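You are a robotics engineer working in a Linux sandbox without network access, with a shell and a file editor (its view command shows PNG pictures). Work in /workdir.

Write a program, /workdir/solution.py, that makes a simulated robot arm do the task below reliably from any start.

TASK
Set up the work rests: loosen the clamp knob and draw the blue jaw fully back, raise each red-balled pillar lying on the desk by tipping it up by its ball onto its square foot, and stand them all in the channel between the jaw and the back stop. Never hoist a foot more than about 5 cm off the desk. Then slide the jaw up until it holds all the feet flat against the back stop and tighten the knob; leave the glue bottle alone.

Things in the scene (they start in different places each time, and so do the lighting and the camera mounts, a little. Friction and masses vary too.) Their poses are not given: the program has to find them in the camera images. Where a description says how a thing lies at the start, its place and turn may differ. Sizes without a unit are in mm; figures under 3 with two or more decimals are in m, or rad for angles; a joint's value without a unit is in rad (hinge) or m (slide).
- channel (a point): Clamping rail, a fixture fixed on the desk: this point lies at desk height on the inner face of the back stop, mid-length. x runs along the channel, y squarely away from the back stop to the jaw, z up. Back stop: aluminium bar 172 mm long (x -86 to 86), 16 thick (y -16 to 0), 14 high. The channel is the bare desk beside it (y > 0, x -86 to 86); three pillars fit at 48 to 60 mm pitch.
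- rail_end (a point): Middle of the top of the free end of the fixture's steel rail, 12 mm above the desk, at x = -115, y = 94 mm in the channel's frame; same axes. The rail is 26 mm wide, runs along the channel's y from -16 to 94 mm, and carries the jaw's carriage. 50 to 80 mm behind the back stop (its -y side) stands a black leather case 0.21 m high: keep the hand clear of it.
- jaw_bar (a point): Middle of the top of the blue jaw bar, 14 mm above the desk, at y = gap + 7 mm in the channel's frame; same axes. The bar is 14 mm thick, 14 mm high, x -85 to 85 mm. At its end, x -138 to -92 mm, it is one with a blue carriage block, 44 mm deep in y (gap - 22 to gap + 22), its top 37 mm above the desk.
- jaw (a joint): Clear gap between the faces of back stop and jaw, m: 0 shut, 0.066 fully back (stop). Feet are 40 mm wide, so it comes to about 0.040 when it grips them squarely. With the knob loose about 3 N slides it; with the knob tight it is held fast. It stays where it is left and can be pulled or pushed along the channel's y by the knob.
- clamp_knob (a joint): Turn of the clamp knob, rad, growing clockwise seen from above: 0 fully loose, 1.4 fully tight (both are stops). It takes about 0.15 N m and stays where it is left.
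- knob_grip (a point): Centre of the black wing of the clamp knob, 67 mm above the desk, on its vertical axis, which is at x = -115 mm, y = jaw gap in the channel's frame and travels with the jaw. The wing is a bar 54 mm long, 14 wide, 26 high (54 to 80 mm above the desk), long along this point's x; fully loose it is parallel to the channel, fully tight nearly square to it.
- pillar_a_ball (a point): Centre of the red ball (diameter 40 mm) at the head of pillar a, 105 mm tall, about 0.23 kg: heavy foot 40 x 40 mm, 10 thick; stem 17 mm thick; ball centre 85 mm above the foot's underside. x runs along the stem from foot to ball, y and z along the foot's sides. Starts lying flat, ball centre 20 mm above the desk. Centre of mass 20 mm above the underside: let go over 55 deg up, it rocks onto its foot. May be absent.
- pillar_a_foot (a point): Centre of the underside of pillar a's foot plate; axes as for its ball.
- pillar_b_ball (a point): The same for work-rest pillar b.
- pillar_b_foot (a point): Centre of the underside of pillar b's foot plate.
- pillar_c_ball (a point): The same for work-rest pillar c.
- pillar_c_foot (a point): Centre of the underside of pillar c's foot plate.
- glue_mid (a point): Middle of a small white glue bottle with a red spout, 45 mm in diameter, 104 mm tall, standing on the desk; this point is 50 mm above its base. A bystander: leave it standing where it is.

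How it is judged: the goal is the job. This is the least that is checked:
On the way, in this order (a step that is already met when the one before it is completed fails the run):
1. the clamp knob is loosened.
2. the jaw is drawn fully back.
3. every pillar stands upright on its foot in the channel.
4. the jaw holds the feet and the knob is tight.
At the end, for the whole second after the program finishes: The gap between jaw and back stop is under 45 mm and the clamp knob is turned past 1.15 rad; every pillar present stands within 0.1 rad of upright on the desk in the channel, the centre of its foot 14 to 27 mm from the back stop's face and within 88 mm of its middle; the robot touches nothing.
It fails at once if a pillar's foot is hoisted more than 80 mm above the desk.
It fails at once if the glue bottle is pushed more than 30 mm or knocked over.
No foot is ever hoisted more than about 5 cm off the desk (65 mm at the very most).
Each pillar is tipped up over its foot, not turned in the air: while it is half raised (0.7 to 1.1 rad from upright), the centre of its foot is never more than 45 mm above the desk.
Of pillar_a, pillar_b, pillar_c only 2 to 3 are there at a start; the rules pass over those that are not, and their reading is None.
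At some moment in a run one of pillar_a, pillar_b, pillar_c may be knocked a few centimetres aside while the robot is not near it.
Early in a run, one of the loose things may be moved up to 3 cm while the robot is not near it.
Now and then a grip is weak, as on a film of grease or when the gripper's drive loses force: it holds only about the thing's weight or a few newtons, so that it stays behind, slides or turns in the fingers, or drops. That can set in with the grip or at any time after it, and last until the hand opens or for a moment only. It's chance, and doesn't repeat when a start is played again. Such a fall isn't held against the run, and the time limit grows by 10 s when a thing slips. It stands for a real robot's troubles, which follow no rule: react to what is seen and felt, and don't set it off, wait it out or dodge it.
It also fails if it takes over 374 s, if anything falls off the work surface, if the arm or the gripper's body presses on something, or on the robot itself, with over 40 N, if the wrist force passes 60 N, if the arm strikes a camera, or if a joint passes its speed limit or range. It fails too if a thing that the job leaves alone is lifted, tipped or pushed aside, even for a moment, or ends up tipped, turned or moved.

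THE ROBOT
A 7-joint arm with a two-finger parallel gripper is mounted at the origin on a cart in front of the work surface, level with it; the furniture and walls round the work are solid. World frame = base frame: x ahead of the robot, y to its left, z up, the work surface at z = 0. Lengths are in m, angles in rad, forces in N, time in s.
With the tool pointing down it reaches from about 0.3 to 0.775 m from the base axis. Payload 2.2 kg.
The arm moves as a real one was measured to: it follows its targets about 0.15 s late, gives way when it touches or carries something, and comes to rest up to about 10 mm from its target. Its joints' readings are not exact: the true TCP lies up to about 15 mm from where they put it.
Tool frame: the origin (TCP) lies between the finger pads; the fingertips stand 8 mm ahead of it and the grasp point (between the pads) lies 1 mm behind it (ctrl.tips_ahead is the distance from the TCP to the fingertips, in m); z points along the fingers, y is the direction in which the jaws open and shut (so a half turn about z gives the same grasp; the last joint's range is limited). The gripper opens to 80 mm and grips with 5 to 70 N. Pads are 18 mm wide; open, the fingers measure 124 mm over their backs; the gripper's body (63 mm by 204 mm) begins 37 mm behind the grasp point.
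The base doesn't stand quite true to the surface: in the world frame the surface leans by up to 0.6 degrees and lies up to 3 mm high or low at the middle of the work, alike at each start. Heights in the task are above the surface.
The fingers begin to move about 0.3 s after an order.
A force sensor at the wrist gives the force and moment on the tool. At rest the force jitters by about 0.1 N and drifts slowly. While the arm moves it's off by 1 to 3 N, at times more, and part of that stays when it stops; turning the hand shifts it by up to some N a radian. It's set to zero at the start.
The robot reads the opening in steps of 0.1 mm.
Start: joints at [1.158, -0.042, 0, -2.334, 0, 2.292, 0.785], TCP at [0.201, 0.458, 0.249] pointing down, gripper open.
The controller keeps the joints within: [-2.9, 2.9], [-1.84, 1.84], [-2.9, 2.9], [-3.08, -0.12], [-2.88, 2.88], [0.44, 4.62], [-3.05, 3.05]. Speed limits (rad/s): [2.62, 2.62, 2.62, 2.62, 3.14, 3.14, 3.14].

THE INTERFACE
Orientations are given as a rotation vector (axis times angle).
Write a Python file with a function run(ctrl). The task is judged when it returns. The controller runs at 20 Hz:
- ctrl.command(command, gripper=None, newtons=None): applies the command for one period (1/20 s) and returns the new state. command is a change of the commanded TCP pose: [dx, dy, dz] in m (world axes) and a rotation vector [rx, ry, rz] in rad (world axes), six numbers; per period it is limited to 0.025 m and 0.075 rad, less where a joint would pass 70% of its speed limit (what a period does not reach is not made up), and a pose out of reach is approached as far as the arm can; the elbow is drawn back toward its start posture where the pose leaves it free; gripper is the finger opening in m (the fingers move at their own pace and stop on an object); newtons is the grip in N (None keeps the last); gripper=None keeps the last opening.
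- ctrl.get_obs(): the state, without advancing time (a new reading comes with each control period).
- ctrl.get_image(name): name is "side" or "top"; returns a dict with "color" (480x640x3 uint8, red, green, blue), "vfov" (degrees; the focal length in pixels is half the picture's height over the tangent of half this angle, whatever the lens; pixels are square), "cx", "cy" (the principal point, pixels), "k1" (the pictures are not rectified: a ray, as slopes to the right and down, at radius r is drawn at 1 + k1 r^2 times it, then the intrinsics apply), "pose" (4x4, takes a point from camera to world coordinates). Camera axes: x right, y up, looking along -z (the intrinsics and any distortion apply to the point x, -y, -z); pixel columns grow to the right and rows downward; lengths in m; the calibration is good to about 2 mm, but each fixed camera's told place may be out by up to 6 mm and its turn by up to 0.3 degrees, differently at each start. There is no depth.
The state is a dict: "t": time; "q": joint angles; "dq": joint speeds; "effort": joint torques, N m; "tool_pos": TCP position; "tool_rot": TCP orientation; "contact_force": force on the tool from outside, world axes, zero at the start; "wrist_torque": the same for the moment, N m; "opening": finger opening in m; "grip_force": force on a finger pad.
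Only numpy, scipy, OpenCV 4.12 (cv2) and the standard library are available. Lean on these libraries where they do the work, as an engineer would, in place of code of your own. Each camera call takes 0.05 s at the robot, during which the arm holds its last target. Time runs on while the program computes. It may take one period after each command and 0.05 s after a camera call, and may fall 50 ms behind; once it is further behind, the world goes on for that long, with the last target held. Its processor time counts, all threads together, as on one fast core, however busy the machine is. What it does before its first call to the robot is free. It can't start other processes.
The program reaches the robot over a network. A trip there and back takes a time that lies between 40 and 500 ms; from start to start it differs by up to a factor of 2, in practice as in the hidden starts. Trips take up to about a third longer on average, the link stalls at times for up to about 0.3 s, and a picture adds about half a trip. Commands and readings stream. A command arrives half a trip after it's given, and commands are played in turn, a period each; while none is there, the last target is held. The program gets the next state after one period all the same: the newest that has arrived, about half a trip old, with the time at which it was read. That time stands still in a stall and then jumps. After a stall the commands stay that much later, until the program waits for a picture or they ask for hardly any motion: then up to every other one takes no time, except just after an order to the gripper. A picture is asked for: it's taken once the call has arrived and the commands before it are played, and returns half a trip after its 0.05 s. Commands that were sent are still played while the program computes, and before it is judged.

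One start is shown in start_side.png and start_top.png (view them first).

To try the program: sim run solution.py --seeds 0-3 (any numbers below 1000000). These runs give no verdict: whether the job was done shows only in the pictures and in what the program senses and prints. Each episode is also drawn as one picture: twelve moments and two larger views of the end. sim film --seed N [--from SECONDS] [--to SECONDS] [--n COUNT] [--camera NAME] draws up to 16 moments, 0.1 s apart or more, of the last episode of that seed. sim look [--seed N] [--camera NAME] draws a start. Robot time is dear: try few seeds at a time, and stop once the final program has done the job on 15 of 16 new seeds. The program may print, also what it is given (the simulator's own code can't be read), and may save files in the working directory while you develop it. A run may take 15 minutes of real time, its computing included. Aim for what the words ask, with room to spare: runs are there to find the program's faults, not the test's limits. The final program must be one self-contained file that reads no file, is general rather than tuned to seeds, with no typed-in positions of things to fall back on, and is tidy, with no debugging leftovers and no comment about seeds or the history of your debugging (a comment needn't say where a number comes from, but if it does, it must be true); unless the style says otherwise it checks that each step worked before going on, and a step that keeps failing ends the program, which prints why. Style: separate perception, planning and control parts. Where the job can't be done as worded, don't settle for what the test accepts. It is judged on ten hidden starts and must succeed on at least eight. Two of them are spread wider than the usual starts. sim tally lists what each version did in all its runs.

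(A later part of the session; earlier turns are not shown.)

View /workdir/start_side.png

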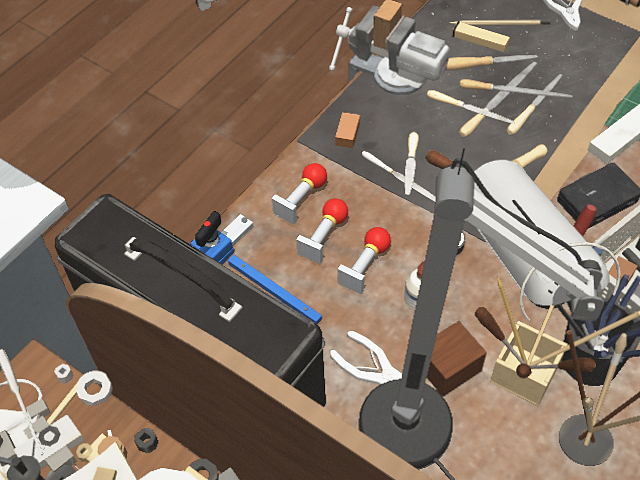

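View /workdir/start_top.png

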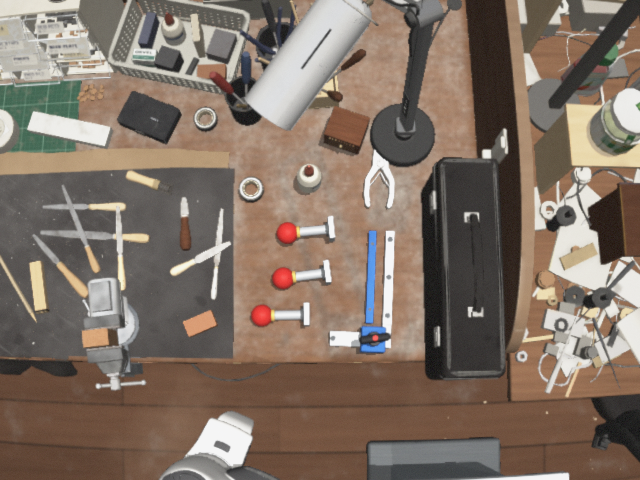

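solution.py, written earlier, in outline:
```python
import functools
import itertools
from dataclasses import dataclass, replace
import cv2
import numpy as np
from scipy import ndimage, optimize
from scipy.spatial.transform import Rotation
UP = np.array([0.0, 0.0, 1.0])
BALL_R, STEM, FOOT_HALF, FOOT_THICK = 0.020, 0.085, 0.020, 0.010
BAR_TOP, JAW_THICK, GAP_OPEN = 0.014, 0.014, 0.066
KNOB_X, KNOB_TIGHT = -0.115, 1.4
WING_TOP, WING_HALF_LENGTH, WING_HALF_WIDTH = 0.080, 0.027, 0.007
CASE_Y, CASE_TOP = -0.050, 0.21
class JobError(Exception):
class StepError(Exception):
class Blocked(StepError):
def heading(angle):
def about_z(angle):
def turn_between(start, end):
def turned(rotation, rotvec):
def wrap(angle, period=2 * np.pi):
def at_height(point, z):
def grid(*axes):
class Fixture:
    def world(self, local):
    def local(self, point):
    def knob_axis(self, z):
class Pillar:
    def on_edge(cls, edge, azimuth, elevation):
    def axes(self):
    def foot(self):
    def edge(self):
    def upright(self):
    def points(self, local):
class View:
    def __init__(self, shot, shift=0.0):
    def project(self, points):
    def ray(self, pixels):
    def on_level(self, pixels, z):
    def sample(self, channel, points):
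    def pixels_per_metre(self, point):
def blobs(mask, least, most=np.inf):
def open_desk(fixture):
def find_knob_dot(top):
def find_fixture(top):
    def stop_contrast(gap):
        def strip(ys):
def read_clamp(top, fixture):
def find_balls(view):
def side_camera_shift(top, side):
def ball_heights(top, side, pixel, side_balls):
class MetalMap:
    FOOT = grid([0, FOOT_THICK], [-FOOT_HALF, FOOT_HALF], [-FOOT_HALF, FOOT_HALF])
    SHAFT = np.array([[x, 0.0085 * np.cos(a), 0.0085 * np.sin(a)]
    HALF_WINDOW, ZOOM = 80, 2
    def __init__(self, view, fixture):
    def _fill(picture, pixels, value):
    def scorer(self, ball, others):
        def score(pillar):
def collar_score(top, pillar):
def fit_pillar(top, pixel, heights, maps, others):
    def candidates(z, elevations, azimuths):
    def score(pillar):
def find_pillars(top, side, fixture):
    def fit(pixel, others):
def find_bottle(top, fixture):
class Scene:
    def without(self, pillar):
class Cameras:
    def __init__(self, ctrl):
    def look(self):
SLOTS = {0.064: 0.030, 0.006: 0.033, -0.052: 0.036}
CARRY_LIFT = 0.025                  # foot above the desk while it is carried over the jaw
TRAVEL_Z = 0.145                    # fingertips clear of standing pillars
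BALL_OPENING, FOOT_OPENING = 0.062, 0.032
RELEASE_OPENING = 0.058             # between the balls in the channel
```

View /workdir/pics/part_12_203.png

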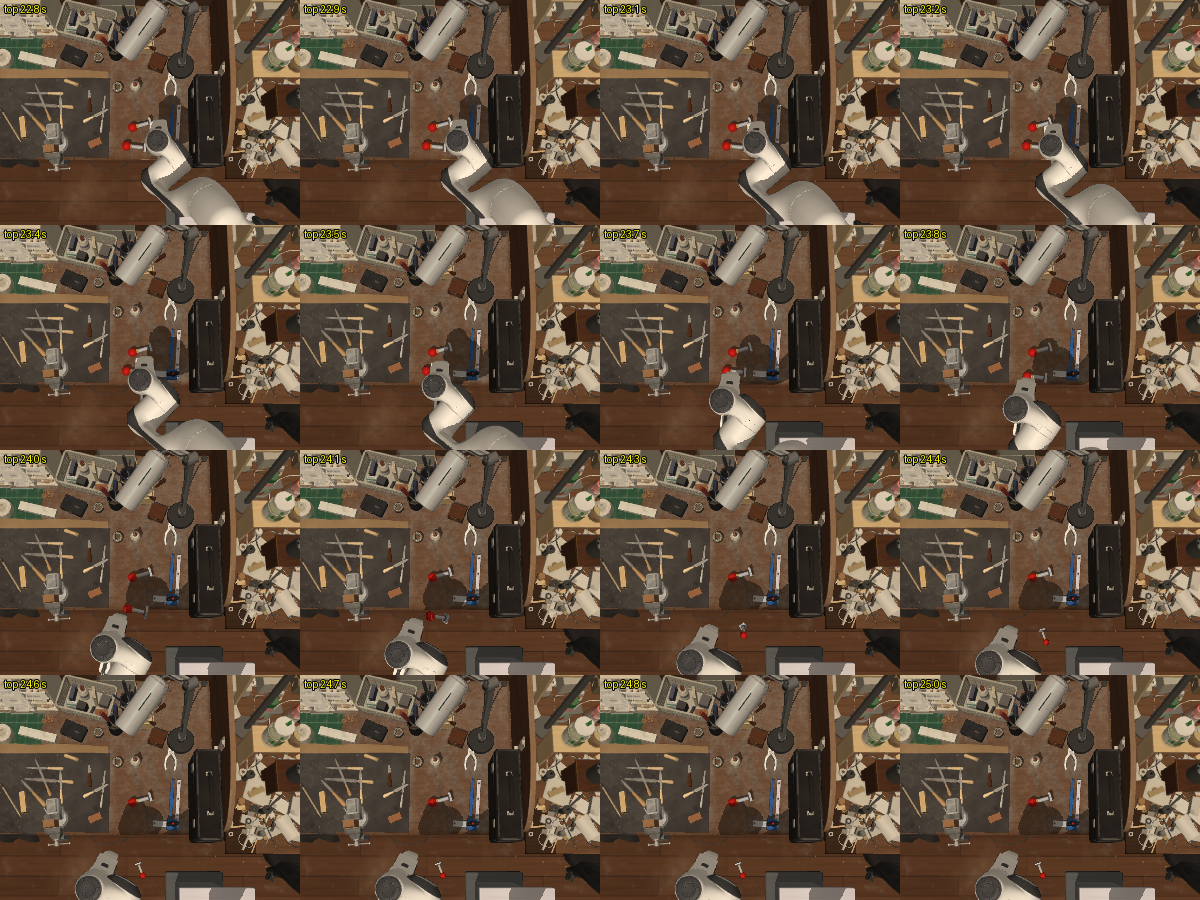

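```bash
cd /workdir && cat p_perc.py dbg.py; ls -la data | head -50; cat tl.py
```

```text
# ------------------------------------------------------------------------------------------
# Perception
# ------------------------------------------------------------------------------------------
class View:
    """One picture with its camera model. `shift` corrects the camera's told place."""

    def __init__(self, shot, shift=0.0):
        self.rgb = shot["color"].astype(np.float32)
        self.focal = self.rgb.shape[0] / 2 / np.tan(np.radians(shot["vfov"]) / 2)
        self.centre = np.array([shot["cx"], shot["cy"]])
        self.k1 = shot["k1"]
        self.axes = shot["pose"][:3, :3] * [1, -1, -1]
        self.eye = shot["pose"][:3, 3] + shift
        red, green, blue = np.moveaxis(self.rgb, -1, 0)
        total = red + green + blue + 1
        self.brightness = total / 3
        self.whiteness = np.minimum(np.minimum(red, green), blue)
        self.redness = (red - green) / (red + green + 1)
        self.warmth = (red - blue) / total
        # Differences between channels hold up in haze, which washes out their ratios.
        self.red = (red - green > 55) & (red > 1.6 * green) & (green - blue < 0.3 * (red - green))
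        self.yellow = ((green - blue > 50) & (green - blue > 1.2 * (red - green))).astype(np.float32)
        self.blue = (blue - red > 32) & (blue - green > 14)

    def project(self, points):
        cam = (np.asarray(points) - self.eye) @ self.axes
        slope = cam[..., :2] / cam[..., 2:]
        return self.centre + self.focal * slope * (1 + self.k1 * np.sum(slope ** 2, -1, keepdims=True))

    def ray(self, pixels):
        drawn = (np.asarray(pixels, float) - self.centre) / self.focal
        slope = drawn
        for _ in range(8):
            slope = drawn / (1 + self.k1 * np.sum(slope ** 2, -1, keepdims=True))
        return np.concatenate([slope, np.ones_like(slope[..., :1])], -1) @ self.axes.T

    def on_level(self, pixels, z):
        ray = self.ray(pixels)
        return self.eye + ray * (z - self.eye[2]) / ray[..., 2:]

    def sample(self, channel, points):
        pixels = self.project(points)
        return ndimage.map_coordinates(channel, [pixels[..., 1], pixels[..., 0]], order=1, mode="nearest")

    def pixels_per_metre(self, point):
        return self.focal / ((point - self.eye) @ self.axes[:, 2])


def blobs(mask, least, most=np.inf):
    """The pixels (column, row) of each connected region with an area in the given range."""
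    count, labels, stats, _ = cv2.connectedComponentsWithStats(mask.astype(np.uint8))
    return [np.argwhere(labels == i)[:, ::-1] for i in range(1, count)
            if least <= stats[i, cv2.CC_STAT_AREA] <= most]


def open_desk(fixture):
    """Points on the mostly bare desk beside the fixture, as a reference for colours."""
    return fixture.world(grid(np.linspace(-0.1, 0.1, 15), np.linspace(0.1, 0.25, 15), [0]))


def find_knob_dot(top):
    """The red dot on the knob's axis: a small red spot with the blue carriage around it."""
    ring = grid(np.linspace(-0.02, 0.02, 9), np.linspace(-0.02, 0.02, 9), [-0.043])
    spots = [top.on_level(spot.mean(0), WING_TOP) for spot in blobs(top.red, 6, 90)]
    blueness = [top.sample(top.blue.astype(np.float32), spot + ring).mean() for spot in spots]
    if not spots or max(blueness) < 0.15:
        raise StepError("the knob is not in view")
    return spots[int(np.argmax(blueness))]


def find_fixture(top):
    """The channel's frame, from the knob's dot, the blue bar and the bright back stop."""
    dot = at_height(find_knob_dot(top), 0)
    regions = [top.on_level(region, BAR_TOP) - dot for region in blobs(top.blue, 200)]
    bars = [r[np.hypot(r[:, 0], r[:, 1]) > 0.05] for r in regions if np.hypot(r[:, 0], r[:, 1]).min() < 0.05]
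    bar = max(bars, key=len, default=[])
    if len(bar) < 200:
        raise StepError("the jaw is not in view")
    along = cv2.fitLine(bar[:, :2].astype(np.float32), cv2.DIST_L2, 0, 1e-4, 1e-4)[:2, 0]
    along = along * np.sign(along @ bar.mean(0)[:2])
    yaw = float(np.arctan2(along[1], along[0]))
    at_jaw = Fixture(dot - KNOB_X * heading(yaw), yaw)

    def stop_contrast(gap):
        def strip(ys):
            points = grid(np.linspace(-0.08, 0.08, 40), np.array(ys) - gap, [BAR_TOP])
            return top.sample(top.whiteness, at_jaw.world(points)).mean()
        return strip([-0.015, -0.012, -0.008, -0.004, -0.001]) - strip([-0.019, -0.017, 0.001, 0.003])

    gap = max(np.arange(-0.002, GAP_OPEN + 0.003, 0.0005), key=stop_contrast)
    if stop_contrast(gap) < 30:
        raise StepError("the back stop is not in view")
    return Fixture(at_jaw.world([0, -gap, 0]), yaw)


def read_clamp(top, fixture):
    """The fixture with its gap and its knob's turn as they are now."""
    dot = find_knob_dot(top)
    wing = grid(np.r_[-0.025:-0.009:9j, 0.009:0.025:9j], np.linspace(-0.006, 0.006, 7), [-0.004])
    shade = np.minimum(top.rgb.max(-1), 110)
    turns = np.arange(-0.3, KNOB_TIGHT + 0.3, 0.01)
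    light = np.array([top.sample(shade, dot + wing @ about_z(fixture.yaw - turn).T).mean() for turn in turns])
    darkest = np.maximum(light.min() + 0.25 * np.ptp(light) - light, 0)
    return Fixture(fixture.origin, fixture.yaw, fixture.local(dot)[1], float(np.average(turns, weights=darkest)))


def find_balls(view):
    """Pixel centres of the red balls; touching balls are told apart by their distance peaks."""
    radius = BALL_R * view.pixels_per_metre(view.on_level(view.centre, 0.05))
    mask = ndimage.binary_fill_holes(view.red)
    depth = cv2.distanceTransform(mask.astype(np.uint8), cv2.DIST_L2, cv2.DIST_MASK_PRECISE)
    outline = np.argwhere(mask & (depth < 1.2))[:, ::-1]
    centres = []
    while depth.max() > 0.6 * radius:
        peak = np.array(np.unravel_index(depth.argmax(), depth.shape)[::-1])
        cv2.circle(depth, peak.tolist(), int(1.3 * radius), 0, -1)
        rim = outline[np.linalg.norm(outline - peak, axis=1) < 1.45 * radius]
        if len(rim) < radius:
            continue
        circle = optimize.least_squares(lambda c: np.linalg.norm(rim - c[:2], axis=1) - c[2],
                                        [*peak, radius], loss="cauchy", f_scale=0.5).x
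        if 0.8 * radius < circle[2] < 1.2 * radius:
            centres.append(circle[:2])
    return centres


def side_camera_shift(top, side):
    """The shift that makes the side camera agree with the top one on the lying balls."""
    seen = [side.on_level(pixel, BALL_R) for pixel in find_balls(side)]
    shifts = [top.on_level(pixel, BALL_R) - other for pixel in find_balls(top) for other in seen]
    shifts = [shift for shift in shifts if np.linalg.norm(shift) < 0.03]
    if not shifts:
        raise StepError("the two cameras see no ball in common")
    return np.median(shifts, 0)


def ball_heights(top, side, pixel, side_balls):
    """The heights at which the ball at this pixel of the top view would match one in the side view."""
    heights = np.arange(0.010, 0.115, 0.001)
    track = side.project(top.on_level(pixel, heights[:, None]))
    misses = [np.linalg.norm(track - other, axis=1) for other in side_balls]
    return [heights[miss.argmin()] for miss in misses if miss.min() < 4]


class MetalMap:
    """Scores how well a pillar's foot and stem cover the bare-metal pixels of one view."""
    FOOT = grid([0, FOOT_THICK], [-FOOT_HALF, FOOT_HALF], [-FOOT_HALF, FOOT_HALF])
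    SHAFT = np.array([[x, 0.0085 * np.cos(a), 0.0085 * np.sin(a)]
                      for x in (FOOT_THICK, 0.062) for a in np.arange(8) * np.pi / 4])
    HALF_WINDOW, ZOOM = 80, 2

    def __init__(self, view, fixture):
        self.view = view
        desk = open_desk(fixture)
        rail = fixture.world([[KNOB_X + x, 0.092, 0.012] for x in (-0.01, 0.01)])
        neutral = np.clip(view.sample(view.warmth, rail).min(), -0.02, 0.02)
        span = max(np.median(view.sample(view.warmth, desk)) - neutral, 0.05)
        self.vote = np.clip((neutral + 0.3 * span - view.warmth) / (0.2 * span), -1, 1)

        # The dark mat, the case with its grey rim, the balls and the fixture's metal say nothing either way.
        dark = (view.brightness < 0.75 * np.median(view.sample(view.brightness, desk))).astype(np.uint8)
        case = cv2.morphologyEx(dark * (self.vote > -0.5), cv2.MORPH_OPEN, np.ones((5, 5)))
        rim = (cv2.dilate(case, np.ones((13, 13))) > 0) & (view.brightness < 150)
        self.vote[(dark > 0) | rim | view.red | ndimage.binary_dilation(view.blue)] = 0
        self.vote[ndimage.binary_erosion(view.blue)] = -1
        for low, high in (([-0.135, -0.017, 0], [0.087, 0, BAR_TOP]), ([-0.129, -0.016, 0], [-0.101, 0.095, 0.012])):
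            self._fill(self.vote, view.project(fixture.world(grid(*zip(low, high)))), 0)

    @staticmethod
    def _fill(picture, pixels, value):
        cv2.fillConvexPoly(picture, cv2.convexHull(np.round(pixels * 16).astype(np.int32)), value, shift=4)

    def scorer(self, ball, others):
        """A function that scores pillars whose ball is near `ball`, leaving out what `others` explain."""
        vote = self.vote.copy()
        for other, part in itertools.product(others, (self.FOOT, self.SHAFT)):
            self._fill(vote, self.view.project(other.points(part)), 0)
        corner, size = self.view.project(ball) - self.HALF_WINDOW, 2 * self.HALF_WINDOW * self.ZOOM
        vote = cv2.warpAffine(vote, np.c_[np.eye(2) / self.ZOOM, corner], (size, size),
                              flags=cv2.INTER_LINEAR | cv2.WARP_INVERSE_MAP)
        area = (self.ZOOM * self.view.pixels_per_metre(ball) * 2 * FOOT_HALF) ** 2

        def score(pillar):
            mask = np.zeros((size, size), np.uint8)
            for part in (self.FOOT, self.SHAFT):
                self._fill(mask, (self.view.project(pillar.points(part)) - corner) * self.ZOOM, 1)
            return cv2.sumElems(cv2.copyTo(vote, mask))[0] / area
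        return score


def collar_score(top, pillar):
    """For a low pillar, whether its yellow collar shows from above where it should."""
    if pillar.elevation > 0.3:
        return 0.0
    collar = pillar.points(grid(np.linspace(0.060, 0.068, 5), [-0.004, 0, 0.004], [0.009]))
    return 0.5 * (min(4 * top.sample(top.yellow, collar).mean(), 1) - 0.7)


def fit_pillar(top, pixel, heights, maps, others):
    """The pose, lying, leaning or upright, that best explains both pictures of one pillar."""
    def candidates(z, elevations, azimuths):
        ball = top.on_level(pixel, z)
        return [Pillar(ball, a, e) for e in elevations for a in azimuths]

    turn = np.arange(0, 2 * np.pi, np.pi / 24)
    options = candidates(BALL_R, [0.0], turn) + candidates(STEM, [np.pi / 2], turn[:12])
    for height in heights:
        if height > BALL_R + 0.005:
            options += [p for p in candidates(height, np.arange(0.05, 1.4, 0.11), turn[::2])
                        if -0.005 < p.edge[2] < BAR_TOP + 0.005]
        if STEM + 0.008 < height < STEM + BAR_TOP + 0.005:      # standing on a bar
            options += candidates(height, [np.pi / 2], turn[:12])
    scorers = [metal.scorer(top.on_level(pixel, 0.05), others) for metal in maps]

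    def score(pillar):
        resting = pillar.elevation in (0.0, np.pi / 2)
        confirmed = any(abs(pillar.ball[2] - height) < 0.007 for height in heights)
        return sum(scorer(pillar) for scorer in scorers) + 0.2 * resting + 0.25 * confirmed + collar_score(top, pillar)

    best = max(options, key=score)
    azimuths = best.azimuth + np.linspace(-0.2, 0.2, 21)
    scores = np.array([score(Pillar(best.ball, a, best.elevation)) for a in azimuths])
    weights = np.maximum(scores - scores.max() + 0.3 * np.ptp(scores), 0) + 1e-9
    return Pillar(best.ball, float(np.average(azimuths, weights=weights)), float(best.elevation))


def find_pillars(top, side, fixture):
    """All pillars. Each is fitted twice, the second time knowing where its neighbours are."""
    maps = [MetalMap(view, fixture) for view in (top, side)]
    side_balls = find_balls(side)

    def fit(pixel, others):
        unexplained = [ball for ball in side_balls
                       if all(np.linalg.norm(side.project(p.ball) - ball) > 4 for p in others)]
        return fit_pillar(top, pixel, ball_heights(top, side, pixel, unexplained), maps, others)

    pixels = find_balls(top)
    pillars = [fit(pixel, []) for pixel in pixels]
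    for i, pixel in enumerate(pixels):
        pillars[i] = fit(pixel, pillars[:i] + pillars[i + 1:])
    return pillars


def find_bottle(top, fixture):
    """The glue bottle's place: a spot redder than the desk with a pale shoulder round it."""
    redness = cv2.GaussianBlur(top.redness, (0, 0), 1.5)
    desk = np.median(top.sample(redness, open_desk(fixture)))
    peaks = (redness == ndimage.maximum_filter(redness, 15)) & (redness > desk + 0.045)
    places = top.on_level(np.argwhere(peaks)[:, ::-1], 0.087) * [1, 1, 0]
    places = places[np.linalg.norm(fixture.local(places) - [0, 0.15, 0], axis=1) < 0.35]
    shoulder = np.array([0.015 * heading(a) + 0.068 * UP for a in np.linspace(0, 2 * np.pi, 24, endpoint=False)])
    paleness = np.percentile(top.sample(top.whiteness, places[:, None] + shoulder), 30, axis=1)
    contrast = paleness - top.sample(top.whiteness, places + 0.087 * UP)
    if not len(places) or contrast.max() < 25:
        raise StepError("the glue bottle is not in view")
    return places[contrast.argmax()]


@dataclass
class Scene:
    fixture: Fixture
    pillars: list
    bottle: np.ndarray
    case_y: float = CASE_Y
    blocked: tuple = ()         # holds that the hand has failed to get to

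    def without(self, pillar):
        return replace(self, pillars=[p for p in self.pillars if p is not pillar])


class Cameras:
    """Turns a pair of pictures into a Scene. The first look fixes the things that never change."""

    def __init__(self, ctrl):
        self.ctrl = ctrl
        self.frame = self.side_shift = self.count = None

    def look(self):
        top, side_shot = View(self.ctrl.get_image("top")), self.ctrl.get_image("side")
        if self.frame is None:
            self.side_shift = side_camera_shift(top, View(side_shot))
            self.frame = find_fixture(top)
        fixture = read_clamp(top, self.frame)
        pillars = find_pillars(top, View(side_shot, self.side_shift), fixture)
        self.count = max(self.count or 2, len(pillars))
        if len(pillars) < self.count:
            raise StepError(f"only {len(pillars)} of {self.count} pillars are in view")
        # A ball that has fallen behind the back stop shows that the case stands further back.
        case_y = min(CASE_Y, *(fixture.local(pillar.ball)[1] - BALL_R - 0.006 for pillar in pillars))
        return Scene(fixture, pillars, find_bottle(top, fixture), case_y)



# ---- development instrumentation ----
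import pickle, time, os, traceback
_LOG=[]; _IMS=[]; _A=[None]
def _f(v,k=1000,n=1): return np.round(np.asarray(v,float)*k,n).tolist()
_tick=Arm.tick
def tick(self,*a,**k):
    _A[0]=self
    try: _tick(self,*a,**k)
    finally: _LOG.append((self.obs['t'],self.goal.copy(),self.position,self.trim.copy(),self.force,self.obs['wrist_torque'],self.opening,self.obs['grip_force'],turn_between(self.goal_rotation,self.rotation),self.obs['q'],self.obs['dq']))
Arm.tick=tick
_FX=[None]
def _wrapm(n):
    f=getattr(Arm,n)
    def g(self,*a,**k):
        r=f(self,*a,**k); fx=_FX[0]
        if VERB: print(f"   {self.obs['t']:.1f} {n} pos",_f(fx.local(self.position)),'err',_f(self.position-self.goal),'F',_f(self.force,1),'Tz',round(self.obs['wrist_torque'][2],2),'op',round(self.opening*1e3,1),r if n=='advance' else '', _f(self.offset) if n=='shift_offset' else '')
        elif n=='shift_offset': print('   offset',_f(self.offset))
        return r
    setattr(Arm,n,g)
for n in ('advance','grip','release','lower_to','shift_offset','go_above'): _wrapm(n)
_look=Cameras.look
def look(self):
    c=self.ctrl; shots={}
    class P:
        def get_image(s,n): shots[n]=c.get_image(n); return shots[n]
    self.ctrl=P()
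    try: s=_look(self)
    finally: self.ctrl=c; _IMS.append(shots)
    fx=s.fixture; _FX[0]=fx
    print(f"  look gap {fx.gap*1e3:.1f} knob {fx.knob:.2f}",' '.join(f"{_f(fx.local(p.ball),n=0)} az {wrap(p.azimuth-fx.yaw,np.pi/2 if p.upright else 2*np.pi):.2f} el {p.elevation:.2f} |" for p in s.pillars),'bottle',_f(fx.local(s.bottle)[:2],n=0))
    return s
Cameras.look=look
_ppm=plan_pillar_move
def plan_pillar_move(s):
    t=time.process_time(); k,h=_ppm(s); fx=s.fixture
    print('  plan',k,_f(fx.local(h[0].pillar.ball),n=0),'->',_f(fx.local(h[-1].pillar.ball),n=0),'n',len(h),'yaw',round(h[0].yaw-fx.yaw,2),round(h[-1].yaw-fx.yaw,2),'lean',h[0].lean,'FOOT' if h[0].by_foot else '','cpu',round(time.process_time()-t,1))
    return k,h
_run=run
def run(ctrl):
    try: _run(ctrl)
    except Exception: print(traceback.format_exc())
    finally:
        n='/workdir/data/r_%d.pkl'%(time.time_ns()//1000%10**9); pickle.dump((_LOG,_IMS),open(n,'wb')); print(n)
total 453848
drwxr-xr-x 2 agent agent     4096 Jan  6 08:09 .
drwxr-xr-x 5 agent agent     4096 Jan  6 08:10 ..
-rw-r--r-- 1 agent agent  7734317 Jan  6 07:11 e1.pkl
-rw-r--r-- 1 agent agent 27333680 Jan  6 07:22 r_131561933.pkl
-rw-r--r-- 1 agent agent 23786296 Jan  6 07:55 r_159238031.pkl
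-rw-r--r-- 1 agent agent 24167700 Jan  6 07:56 r_166909298.pkl
-rw-r--r-- 1 agent agent 26180342 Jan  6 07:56 r_176473067.pkl
-rw-r--r-- 1 agent agent 26200865 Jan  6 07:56 r_184884838.pkl
-rw-r--r-- 1 agent agent 25731599 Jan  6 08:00 r_432062295.pkl
-rw-r--r-- 1 agent agent 35154526 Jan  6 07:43 r_439378734.pkl
-rw-r--r-- 1 agent agent  9247371 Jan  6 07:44 r_457272927.pkl
-rw-r--r-- 1 agent agent  9247371 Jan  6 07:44 r_457873999.pkl
-rw-r--r-- 1 agent agent 15160013 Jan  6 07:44 r_489684553.pkl
-rw-r--r-- 1 agent agent 19495123 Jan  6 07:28 r_500835021.pkl
-rw-r--r-- 1 agent agent 19527339 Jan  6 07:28 r_503550182.pkl
-rw-r--r-- 1 agent agent 19555314 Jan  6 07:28 r_506398770.pkl
-rw-r--r-- 1 agent agent 21522999 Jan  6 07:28 r_519638466.pkl
-rw-r--r-- 1 agent agent 23486445 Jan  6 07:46 r_566494102.pkl
-rw-r--r-- 1 agent agent 31280398 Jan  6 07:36 r_5982556.pkl
-rw-r--r-- 1 agent agent 25775266 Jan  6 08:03 r_622540262.pkl
-rw-r--r-- 1 agent agent 30169337 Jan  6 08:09 r_969524207.pkl
-rw-r--r-- 1 agent agent 32853680 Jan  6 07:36 r_989923333.pkl
-rw-r--r-- 1 agent agent  1843916 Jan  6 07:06 s_1799219202153485194.pkl
-rw-r--r-- 1 agent agent  1843916 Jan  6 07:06 s_1799219202163345891.pkl
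-rw-r--r-- 1 agent agent  1843916 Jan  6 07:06 s_1799219202424095317.pkl
-rw-r--r-- 1 agent agent  1843916 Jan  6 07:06 s_1799219203255285922.pkl
-rw-r--r-- 1 agent agent  1843916 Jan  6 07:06 s_1799219205105815505.pkl
-rw-r--r-- 1 agent agent  1843916 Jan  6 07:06 s_1799219205163700847.pkl
from solution import *
import pickle,glob
d=pickle.load(open(sorted(glob.glob('data/s_*.pkl'))[1],'rb')); rows=[]; th=[]
for n in range(100,100+min(len(glob.glob('looks/top*')),len(glob.glob('looks/side*')))):
    v={c:View({**d[c],'color':cv2.imread(f'looks/{c}_{n}.png')[...,::-1]}) for c in d}; top=v['top']
    try:
        fx=read_clamp(top,find_fixture(top)); b=find_bottle(top,fx); B=find_balls(top); Bs=find_balls(v['side'])
    except StepError as e: print(n,e); continue
    maps=[MetalMap(top,fx)]; ps=[fit_pillar(top,p,[.02],maps,[]) for p in B]
    def ratio(view,pts,i,j): return np.percentile(view.sample(view.rgb[...,i],pts)-view.sample(view.rgb[...,j],pts),10)
    disc=np.array([r*heading(a) for r in (0,.008,.015) for a in range(6)]); ball=np.vstack([p.ball+disc for p in ps])
    jaw=fx.world(grid(np.linspace(-.08,.08,30),[fx.gap+.007],[.014])); dot=fx.knob_axis(.08)+disc[:12]*.25; desk=open_desk(fx)
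    sd=v['side']; px=np.vstack([p+grid(np.arange(-7,8,2),np.arange(-7,8,2)) for p in Bs]).astype(int); sr=sd.rgb[px[:,1],px[:,0]]
    red=cv2.GaussianBlur(top.redness,(0,0),1.5); sh=np.array([0.015*heading(a)+0.068*UP for a in np.linspace(0,6.28,24)])
    rows.append([n,len(B),len(Bs),ratio(top,ball,0,1),ratio(top,ball,0,2),np.percentile(sr[:,0]-sr[:,1],10),ratio(top,jaw,2,0),ratio(top,jaw,2,1),ratio(top,dot,0,1),-ratio(top,desk,1,0),
      min(collar_score(top,p) for p in ps),top.sample(red,b[None]+.087*UP)[0]-np.median(top.sample(red,desk)),np.percentile(top.sample(top.whiteness,b+sh),30)/np.median(top.sample(top.whiteness,desk)),np.median(top.sample(top.brightness,desk)),fx.knob,fx.gap,fx.yaw,*fx.local(b)[:2],max(abs(wrap(p.azimuth-fx.yaw-np.pi/2)) for p in ps),max(p.elevation for p in ps)])
    u=top.project(b+.05*UP).astype(int); th.append(top.rgb[u[1]-22:u[1]+22,u[0]-22:u[0]+22,::-1].astype(np.uint8))
R=np.array(rows)
for i,k in enumerate('n nB nBs ballRG ballRB sideRG jawBR jawBG dotRG deskRG collar spout pale desk knob gap yaw bx by az el'.split()): print(k,R[:,i].min().round(3),int(R[R[:,i].argmin(),0]),np.median(R[:,i]).round(3),R[:,i].max().round(3),int(R[R[:,i].argmax(),0]))
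th+= [th[0]*0]*(80-len(th)); cv2.imwrite('m.png',cv2.resize(np.vstack([np.hstack(th[i:i+16]) for i in range(0,80,16)]),None,fx=2,fy=2))
print(np.bincount(R[:,1].astype(int)),np.bincount(R[:,2].astype(int)))
```

```bash
cd /workdir && cat > kn.py <<'E'
from solution import *
import pickle,glob,os
for f in sorted(glob.glob('data/r_*.pkl'),key=os.path.getmtime):
    LOG,IMS=pickle.load(open(f,'rb'))
    prev=None; out=[]
    for k,s in enumerate(IMS[:5]):
        if 'top' not in s: continue
        top=View(s['top']); B=sorted([top.on_level(p,.02)[:2] for p in find_balls(top)],key=lambda p:p[0])
        out.append(np.round(np.array(B)*1000).astype(int).tolist())
    print(f[-13:],*out,sep='  ')
E
python3 kn.py
cat > ed.py <<'E'
from solution import *
import pickle,glob
d=pickle.load(open(sorted(glob.glob('data/s_*.pkl'))[1],'rb')); R=[]
for n in range(100,180):
    top=View({**d['top'],'color':cv2.imread(f'looks/top_{n}.png')[...,::-1]})
    fx=find_fixture(top); ps=[fit_pillar(top,p,[.02],[MetalMap(top,fx)],[]) for p in find_balls(top)]
    xs=sorted(p.points([.02,0,0])[0] for p in ps)
    R.append([xs[0]-fx.world([KNOB_X,0,0])[0],xs[1]-xs[0],len(ps)])
R=np.array(R); print(np.round(np.sort(R[:,0])*1000)); print(np.round(np.sort(R[:,1])*1000))
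top=View(d['top']); print(find_fixture(top).world([KNOB_X,0,0]))
for r in range(415,432,2): print(r, top.on_level([260,r],0).round(3), top.rgb[r,260])
E
python3 ed.py
```

```text
131561933.pkl  [[410, 396], [478, 402], [572, 370]]  [[409, 396], [478, 402], [572, 370]]  [[409, 396], [455, 471], [572, 370]]  [[410, 396], [455, 471], [572, 370]]  [[409, 396], [481, 368], [572, 370]]
500835021.pkl  [[460, 363], [528, 377]]  [[460, 363], [528, 377]]  [[460, 363], [528, 377]]  [[456, 369], [488, 439]]  [[456, 368], [528, 340]]
503550182.pkl  [[425, 409], [523, 403]]  [[425, 409], [515, 419]]  [[425, 409], [515, 418]]  [[425, 409], [515, 419]]  [[425, 409], [526, 310]]
506398770.pkl  [[464, 402], [568, 407]]  [[464, 402], [568, 408]]  [[464, 402], [568, 407]]  [[479, 411], [568, 407]]  [[485, 379], [536, 446]]
519638466.pkl  [[443, 401], [534, 337]]  [[443, 401], [534, 337]]  [[443, 401], [534, 337]]  [[442, 402], [505, 347]]  [[411, 398], [505, 347]]
989923333.pkl  [[414, 398], [532, 378], [610, 359]]  [[414, 398], [532, 378], [610, 359]]  [[414, 398], [532, 378], [610, 359]]  [[414, 398], [532, 378], [612, 361]]  [[497, 335], [532, 378], [656, 353]]
r_5982556.pkl  [[470, 404], [528, 362], [614, 341]]  [[470, 404], [528, 362], [614, 341]]  [[408, 373], [528, 362], [614, 341]]  [[408, 373], [528, 362], [616, 342]]  [[408, 373], [529, 309], [616, 342]]
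439378734.pkl  [[414, 398], [532, 378], [610, 359]]  [[414, 398], [532, 378], [610, 359]]  [[414, 398], [532, 378], [610, 359]]  [[414, 398], [532, 378], [612, 361]]  [[498, 335], [532, 378], [656, 353]]
457272927.pkl  [[430, 413], [501, 394], [579, 345]]  [[430, 413], [501, 394], [579, 345]]  [[430, 413], [501, 394], [579, 345]]  [[430, 413], [501, 394], [579, 345]]  [[430, 413], [501, 394], [579, 345]]
457873999.pkl  [[479, 387], [560, 388], [626, 337]]  [[479, 387], [560, 388], [626, 337]]  [[479, 387], [560, 388], [626, 337]]  [[479, 387], [561, 388], [626, 337]]  [[479, 387], [560, 388], [626, 337]]
489684553.pkl  [[428, 425], [513, 389]]  [[428, 424], [513, 389]]  [[428, 424], [513, 389]]  [[513, 389]]  [[513, 389]]
566494102.pkl  [[414, 416], [478, 376], [577, 408]]  [[414, 416], [478, 376], [629, 397]]  [[414, 416], [478, 376], [629, 397]]  [[414, 416], [478, 376], [629, 397]]  [[414, 416], [478, 376], [597, 299]]
159238031.pkl  [[401, 384], [500, 407], [609, 371]]  [[401, 384], [500, 407], [609, 371]]  [[401, 384], [500, 407], [659, 383]]  [[401, 384], [500, 407], [659, 383]]  [[401, 384], [517, 305], [659, 383]]
166909298.pkl  [[430, 413], [501, 394], [579, 345]]  [[430, 413], [501, 394], [596, 417]]  [[430, 414], [501, 394], [596, 417]]  [[430, 413], [501, 394], [596, 417]]  [[447, 306], [501, 394], [596, 417]]
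176473067.pkl  [[434, 405], [495, 381], [618, 375]]  [[434, 405], [564, 391], [633, 374]]  [[434, 405], [564, 391], [633, 374]]  [[434, 405], [564, 391], [633, 374]]  [[500, 343], [564, 391], [633, 374]]
184884838.pkl  [[479, 387], [560, 388], [626, 337]]  [[482, 466], [560, 388], [626, 337]]  [[482, 466], [560, 388], [626, 337]]  [[482, 466], [560, 388], [626, 337]]  [[510, 370], [560, 388], [626, 337]]
432062295.pkl  [[401, 384], [500, 407], [609, 371]]  [[401, 384], [500, 407], [609, 371]]  [[401, 384], [500, 407], [659, 383]]  [[401, 384], [500, 407], [659, 383]]  [[401, 384], [517, 305], [659, 383]]
622540262.pkl  [[401, 384], [500, 407], [609, 371]]  [[401, 384], [500, 407], [609, 371]]  [[401, 384], [500, 407], [659, 383]]  [[401, 384], [500, 407], [659, 383]]  [[401, 384], [517, 305], [659, 383]]
969524207.pkl  [[401, 384], [500, 407], [609, 371]]  [[401, 384], [500, 407], [609, 371]]  [[401, 384], [500, 407], [659, 383]]  [[401, 384], [500, 407], [659, 383]]  [[401, 384], [517, 305], [659, 383]]
[-18. -14. -12. -12.  -6.  -6.  -5.  -4.  -4.  -3.   1.   3.   6.   7.
   7.   8.   9.   9.   9.  11.  11.  12.  12.  12.  15.  15.  18.  18.
  18.  20.  23.  24.  24.  24.  25.  25.  25.  26.  26.  28.  34.  35.
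  37.  39.  41.  42.  44.  46.  47.  48.  51.  51.  52.  52.  54.  55.
  56.  56.  58.  59.  60.  62.  63.  65.  68.  68.  69.  69.  72.  72.
  75.  76.  78.  84.  85.  88. 101. 113. 121. 121.]
[ 46.  53.  57.  58.  59.  60.  60.  60.  61.  61.  61.  62.  66.  66.
  68.  68.  69.  72.  72.  74.  75.  76.  76.  77.  77.  77.  78.  79.
  79.  79.  80.  80.  81.  81.  81.  82.  82.  83.  84.  84.  84.  85.
  86.  87.  87.  88.  89.  89.  91.  91.  92.  93.  93.  93.  94.  94.
  97.  97. 100. 100. 103. 103. 104. 110. 114. 115. 117. 117. 121. 122.
 122. 123. 123. 127. 127. 128. 137. 148. 173. 183.]
[0.41268627 0.19815529 0.        ]
415 [0.249 0.406 0.   ] [121.  86.  61.]
417 [0.245 0.406 0.   ] [122.  86.  64.]
419 [0.242 0.406 0.   ] [118.  81.  58.]
421 [0.238 0.406 0.   ] [116.  81.  60.]
423 [0.234 0.406 0.   ] [113.  80.  56.]
425 [0.231 0.406 0.   ] [116.  82.  60.]
427 [0.227 0.406 0.   ] [118.  84.  61.]
429 [0.224 0.406 0.   ] [118.  83.  62.]
431 [0.22  0.406 0.   ] [119.  84.  63.]
```

```bash
cd /workdir && sim run solution.py --seeds 204-207; sim tally | tail -1
```

```text
seed 204: ran (255.42 s, 8.69 s of it while the program computed)
  peaks (forces smoothed over 0.04 s; joint_speed as a share of its limit): {'wrist_N': 22.03, 'joint_speed': 0.41}
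  printed:
      0.0 s: feel
     24.4 s: loosen
     38.1 s: draw
     55.1 s: raise
     73.7 s: carry
     93.8 s: raise
    102.8 s: raise failed: the thing slipped from the fingers
    106.9 s: raise
    116.3 s: raise failed: the thing slipped from the fingers
    120.5 s: raise
    139.1 s: carry
    159.5 s: drag
    178.7 s: raise
    197.1 s: carry
    217.3 s: close
    232.1 s: tighten
    Done: gap 39.9 mm, knob 1.39 rad, feet at (-52, 20), (61, 20), (6, 20) mm.
seed 205: ran (186.82 s, 4.31 s of it while the program computed)
  peaks (forces smoothed over 0.04 s; joint_speed as a share of its limit): {'wrist_N': 22.31, 'joint_speed': 0.39}
  printed:
      0.0 s: feel
     23.8 s: loosen
     39.8 s: draw
     57.0 s: raise
     75.1 s: carry
     92.6 s: drag
    108.1 s: raise
    126.4 s: carry
    147.4 s: close
    162.1 s: tighten
    Done: gap 39.9 mm, knob 1.38 rad, feet at (6, 20), (62, 20) mm.
seed 206: ran (82.44 s, 3.19 s of it while the program computed)
  peaks (forces smoothed over 0.04 s; joint_speed as a share of its limit): {'wrist_N': 23.12, 'joint_speed': 0.34}
  printed:
      0.0 s: feel
     23.5 s: loosen
     40.3 s: draw
     54.6 s: raise
     73.5 s: look
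     75.2 s: look
     77.0 s: look
     78.7 s: look
    Stopped: the step 'look' keeps failing: only 2 of 3 pillars are in view.
seed 207: ran (178.55 s, 3.67 s of it while the program computed)
  peaks (forces smoothed over 0.04 s; joint_speed as a share of its limit): {'wrist_N': 23.58, 'joint_speed': 0.34}
  printed:
      0.0 s: feel
     24.1 s: loosen
     41.0 s: draw
     58.4 s: raise
     77.2 s: carry
     99.1 s: raise
    117.0 s: carry
    137.4 s: close
    152.8 s: tighten
    Done: gap 39.9 mm, knob 1.38 rad, feet at (7, 20), (64, 20) mm.
seed 204 drawn, picture: /workdir/pics/film_35_204.png
seed 205 drawn, picture: /workdir/pics/film_35_205.png
seed 206 drawn, picture: /workdir/pics/film_35_206.png
seed 207 drawn, picture: /workdir/pics/film_35_207.png
4 run
version 12, solution.py as it stands: 9 runs, on seeds 11,200-207; peak wrist force 28 N, highest fall 714 mm, largest shift of a thing to be left alone 6 mm
```

View /workdir/pics/film_35_206.png

View /workdir/pics/film_35_204.png

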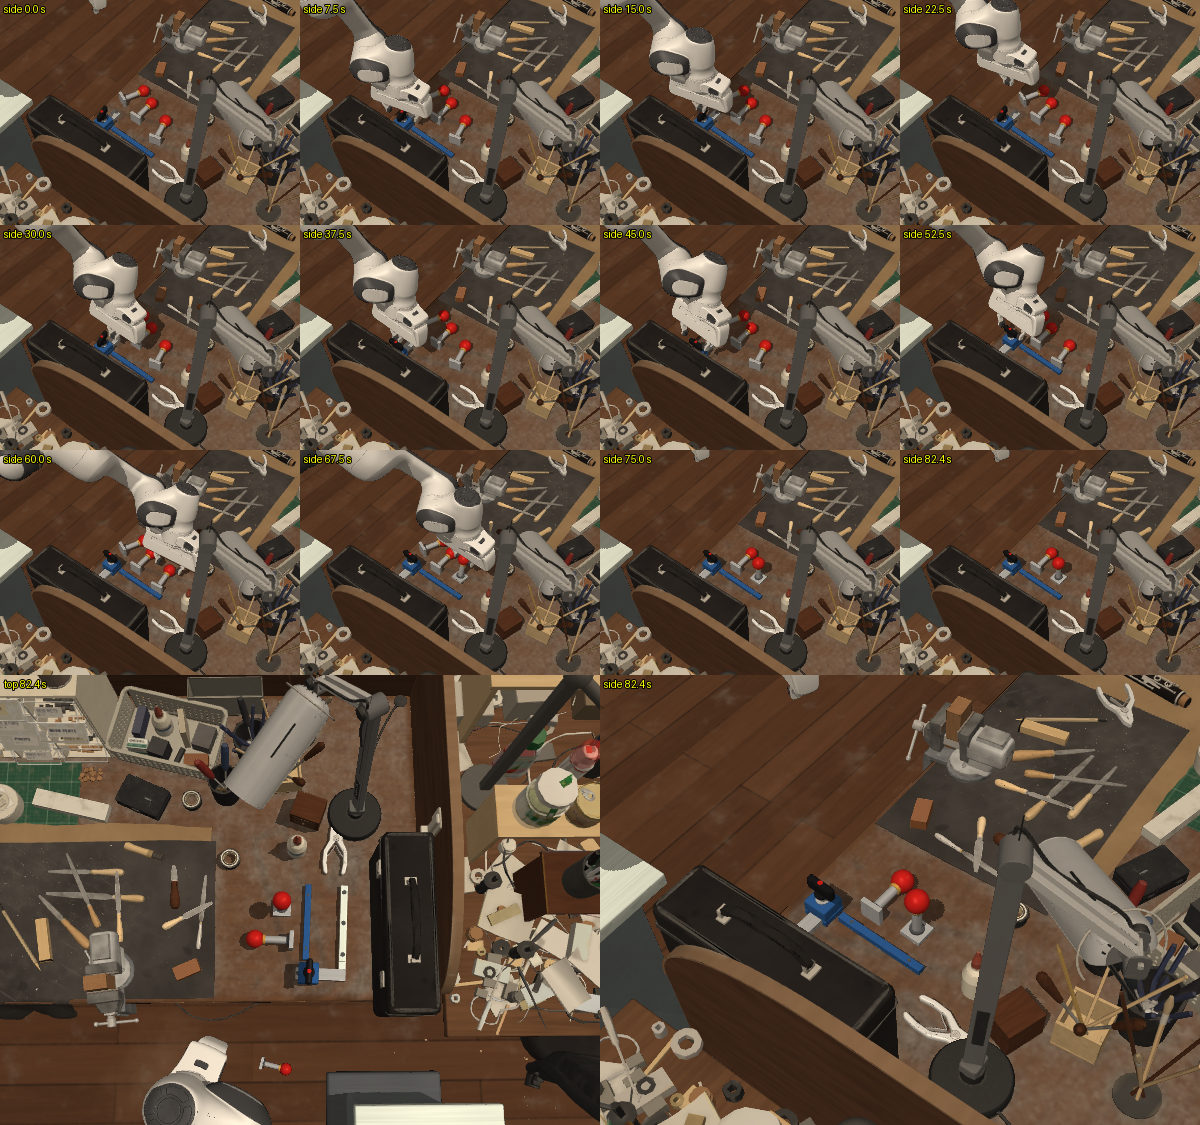

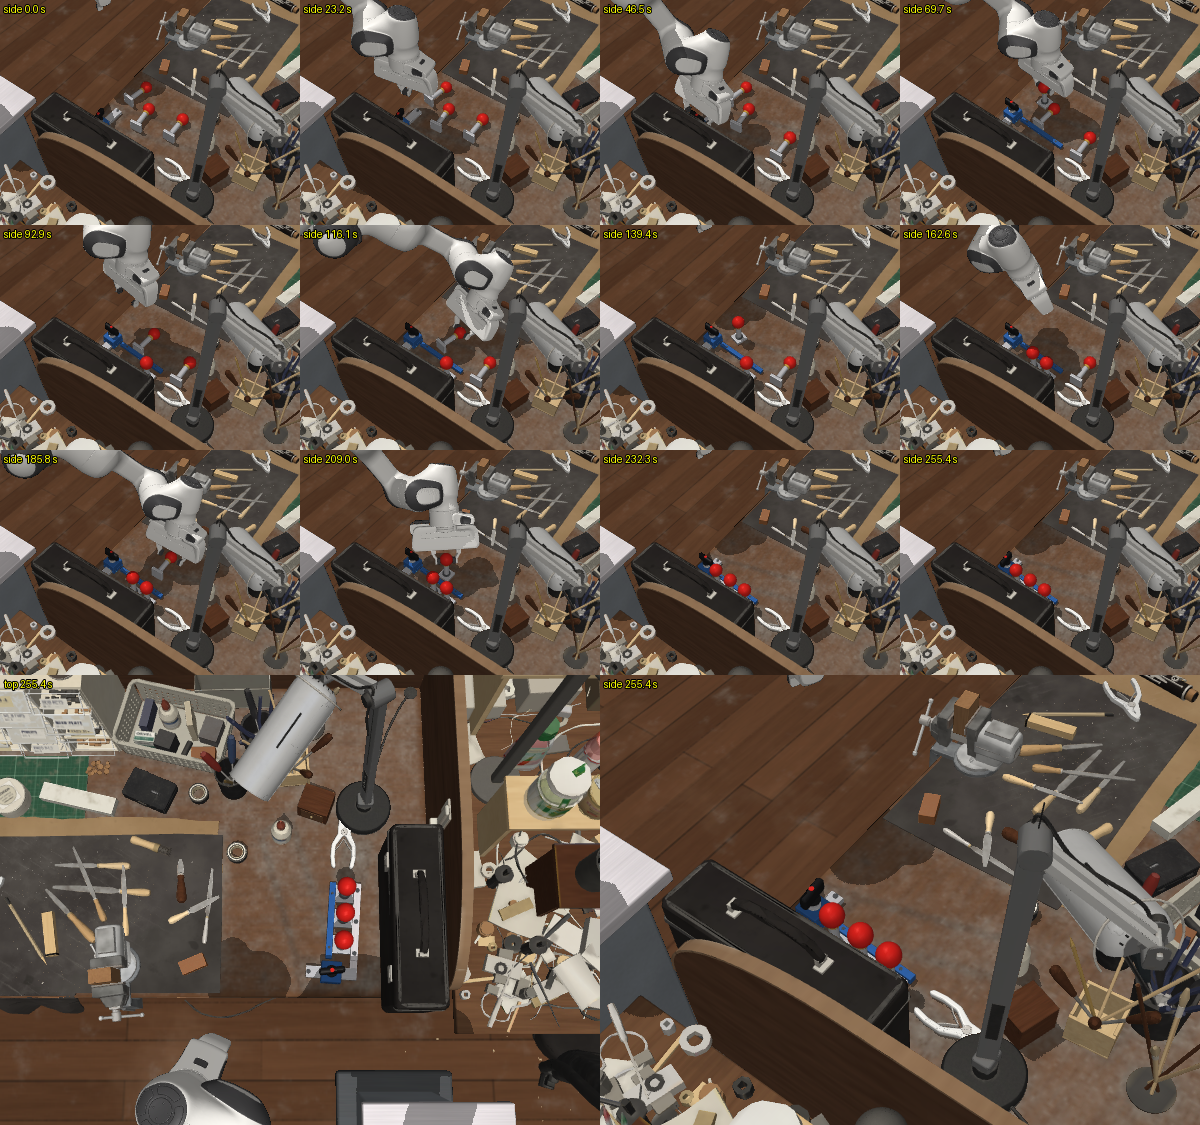

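```bash
cd /workdir && sim film --seed 206 --from 68 --to 74 --n 16 --camera top; sim film --seed 204 --from 99.5 --to 104 --n 16 --camera side
```

```text
picture: /workdir/pics/part_13_206.png
picture: /workdir/pics/part_14_204.png
```

View /workdir/pics/part_13_206.png

View /workdir/pics/part_14_204.png

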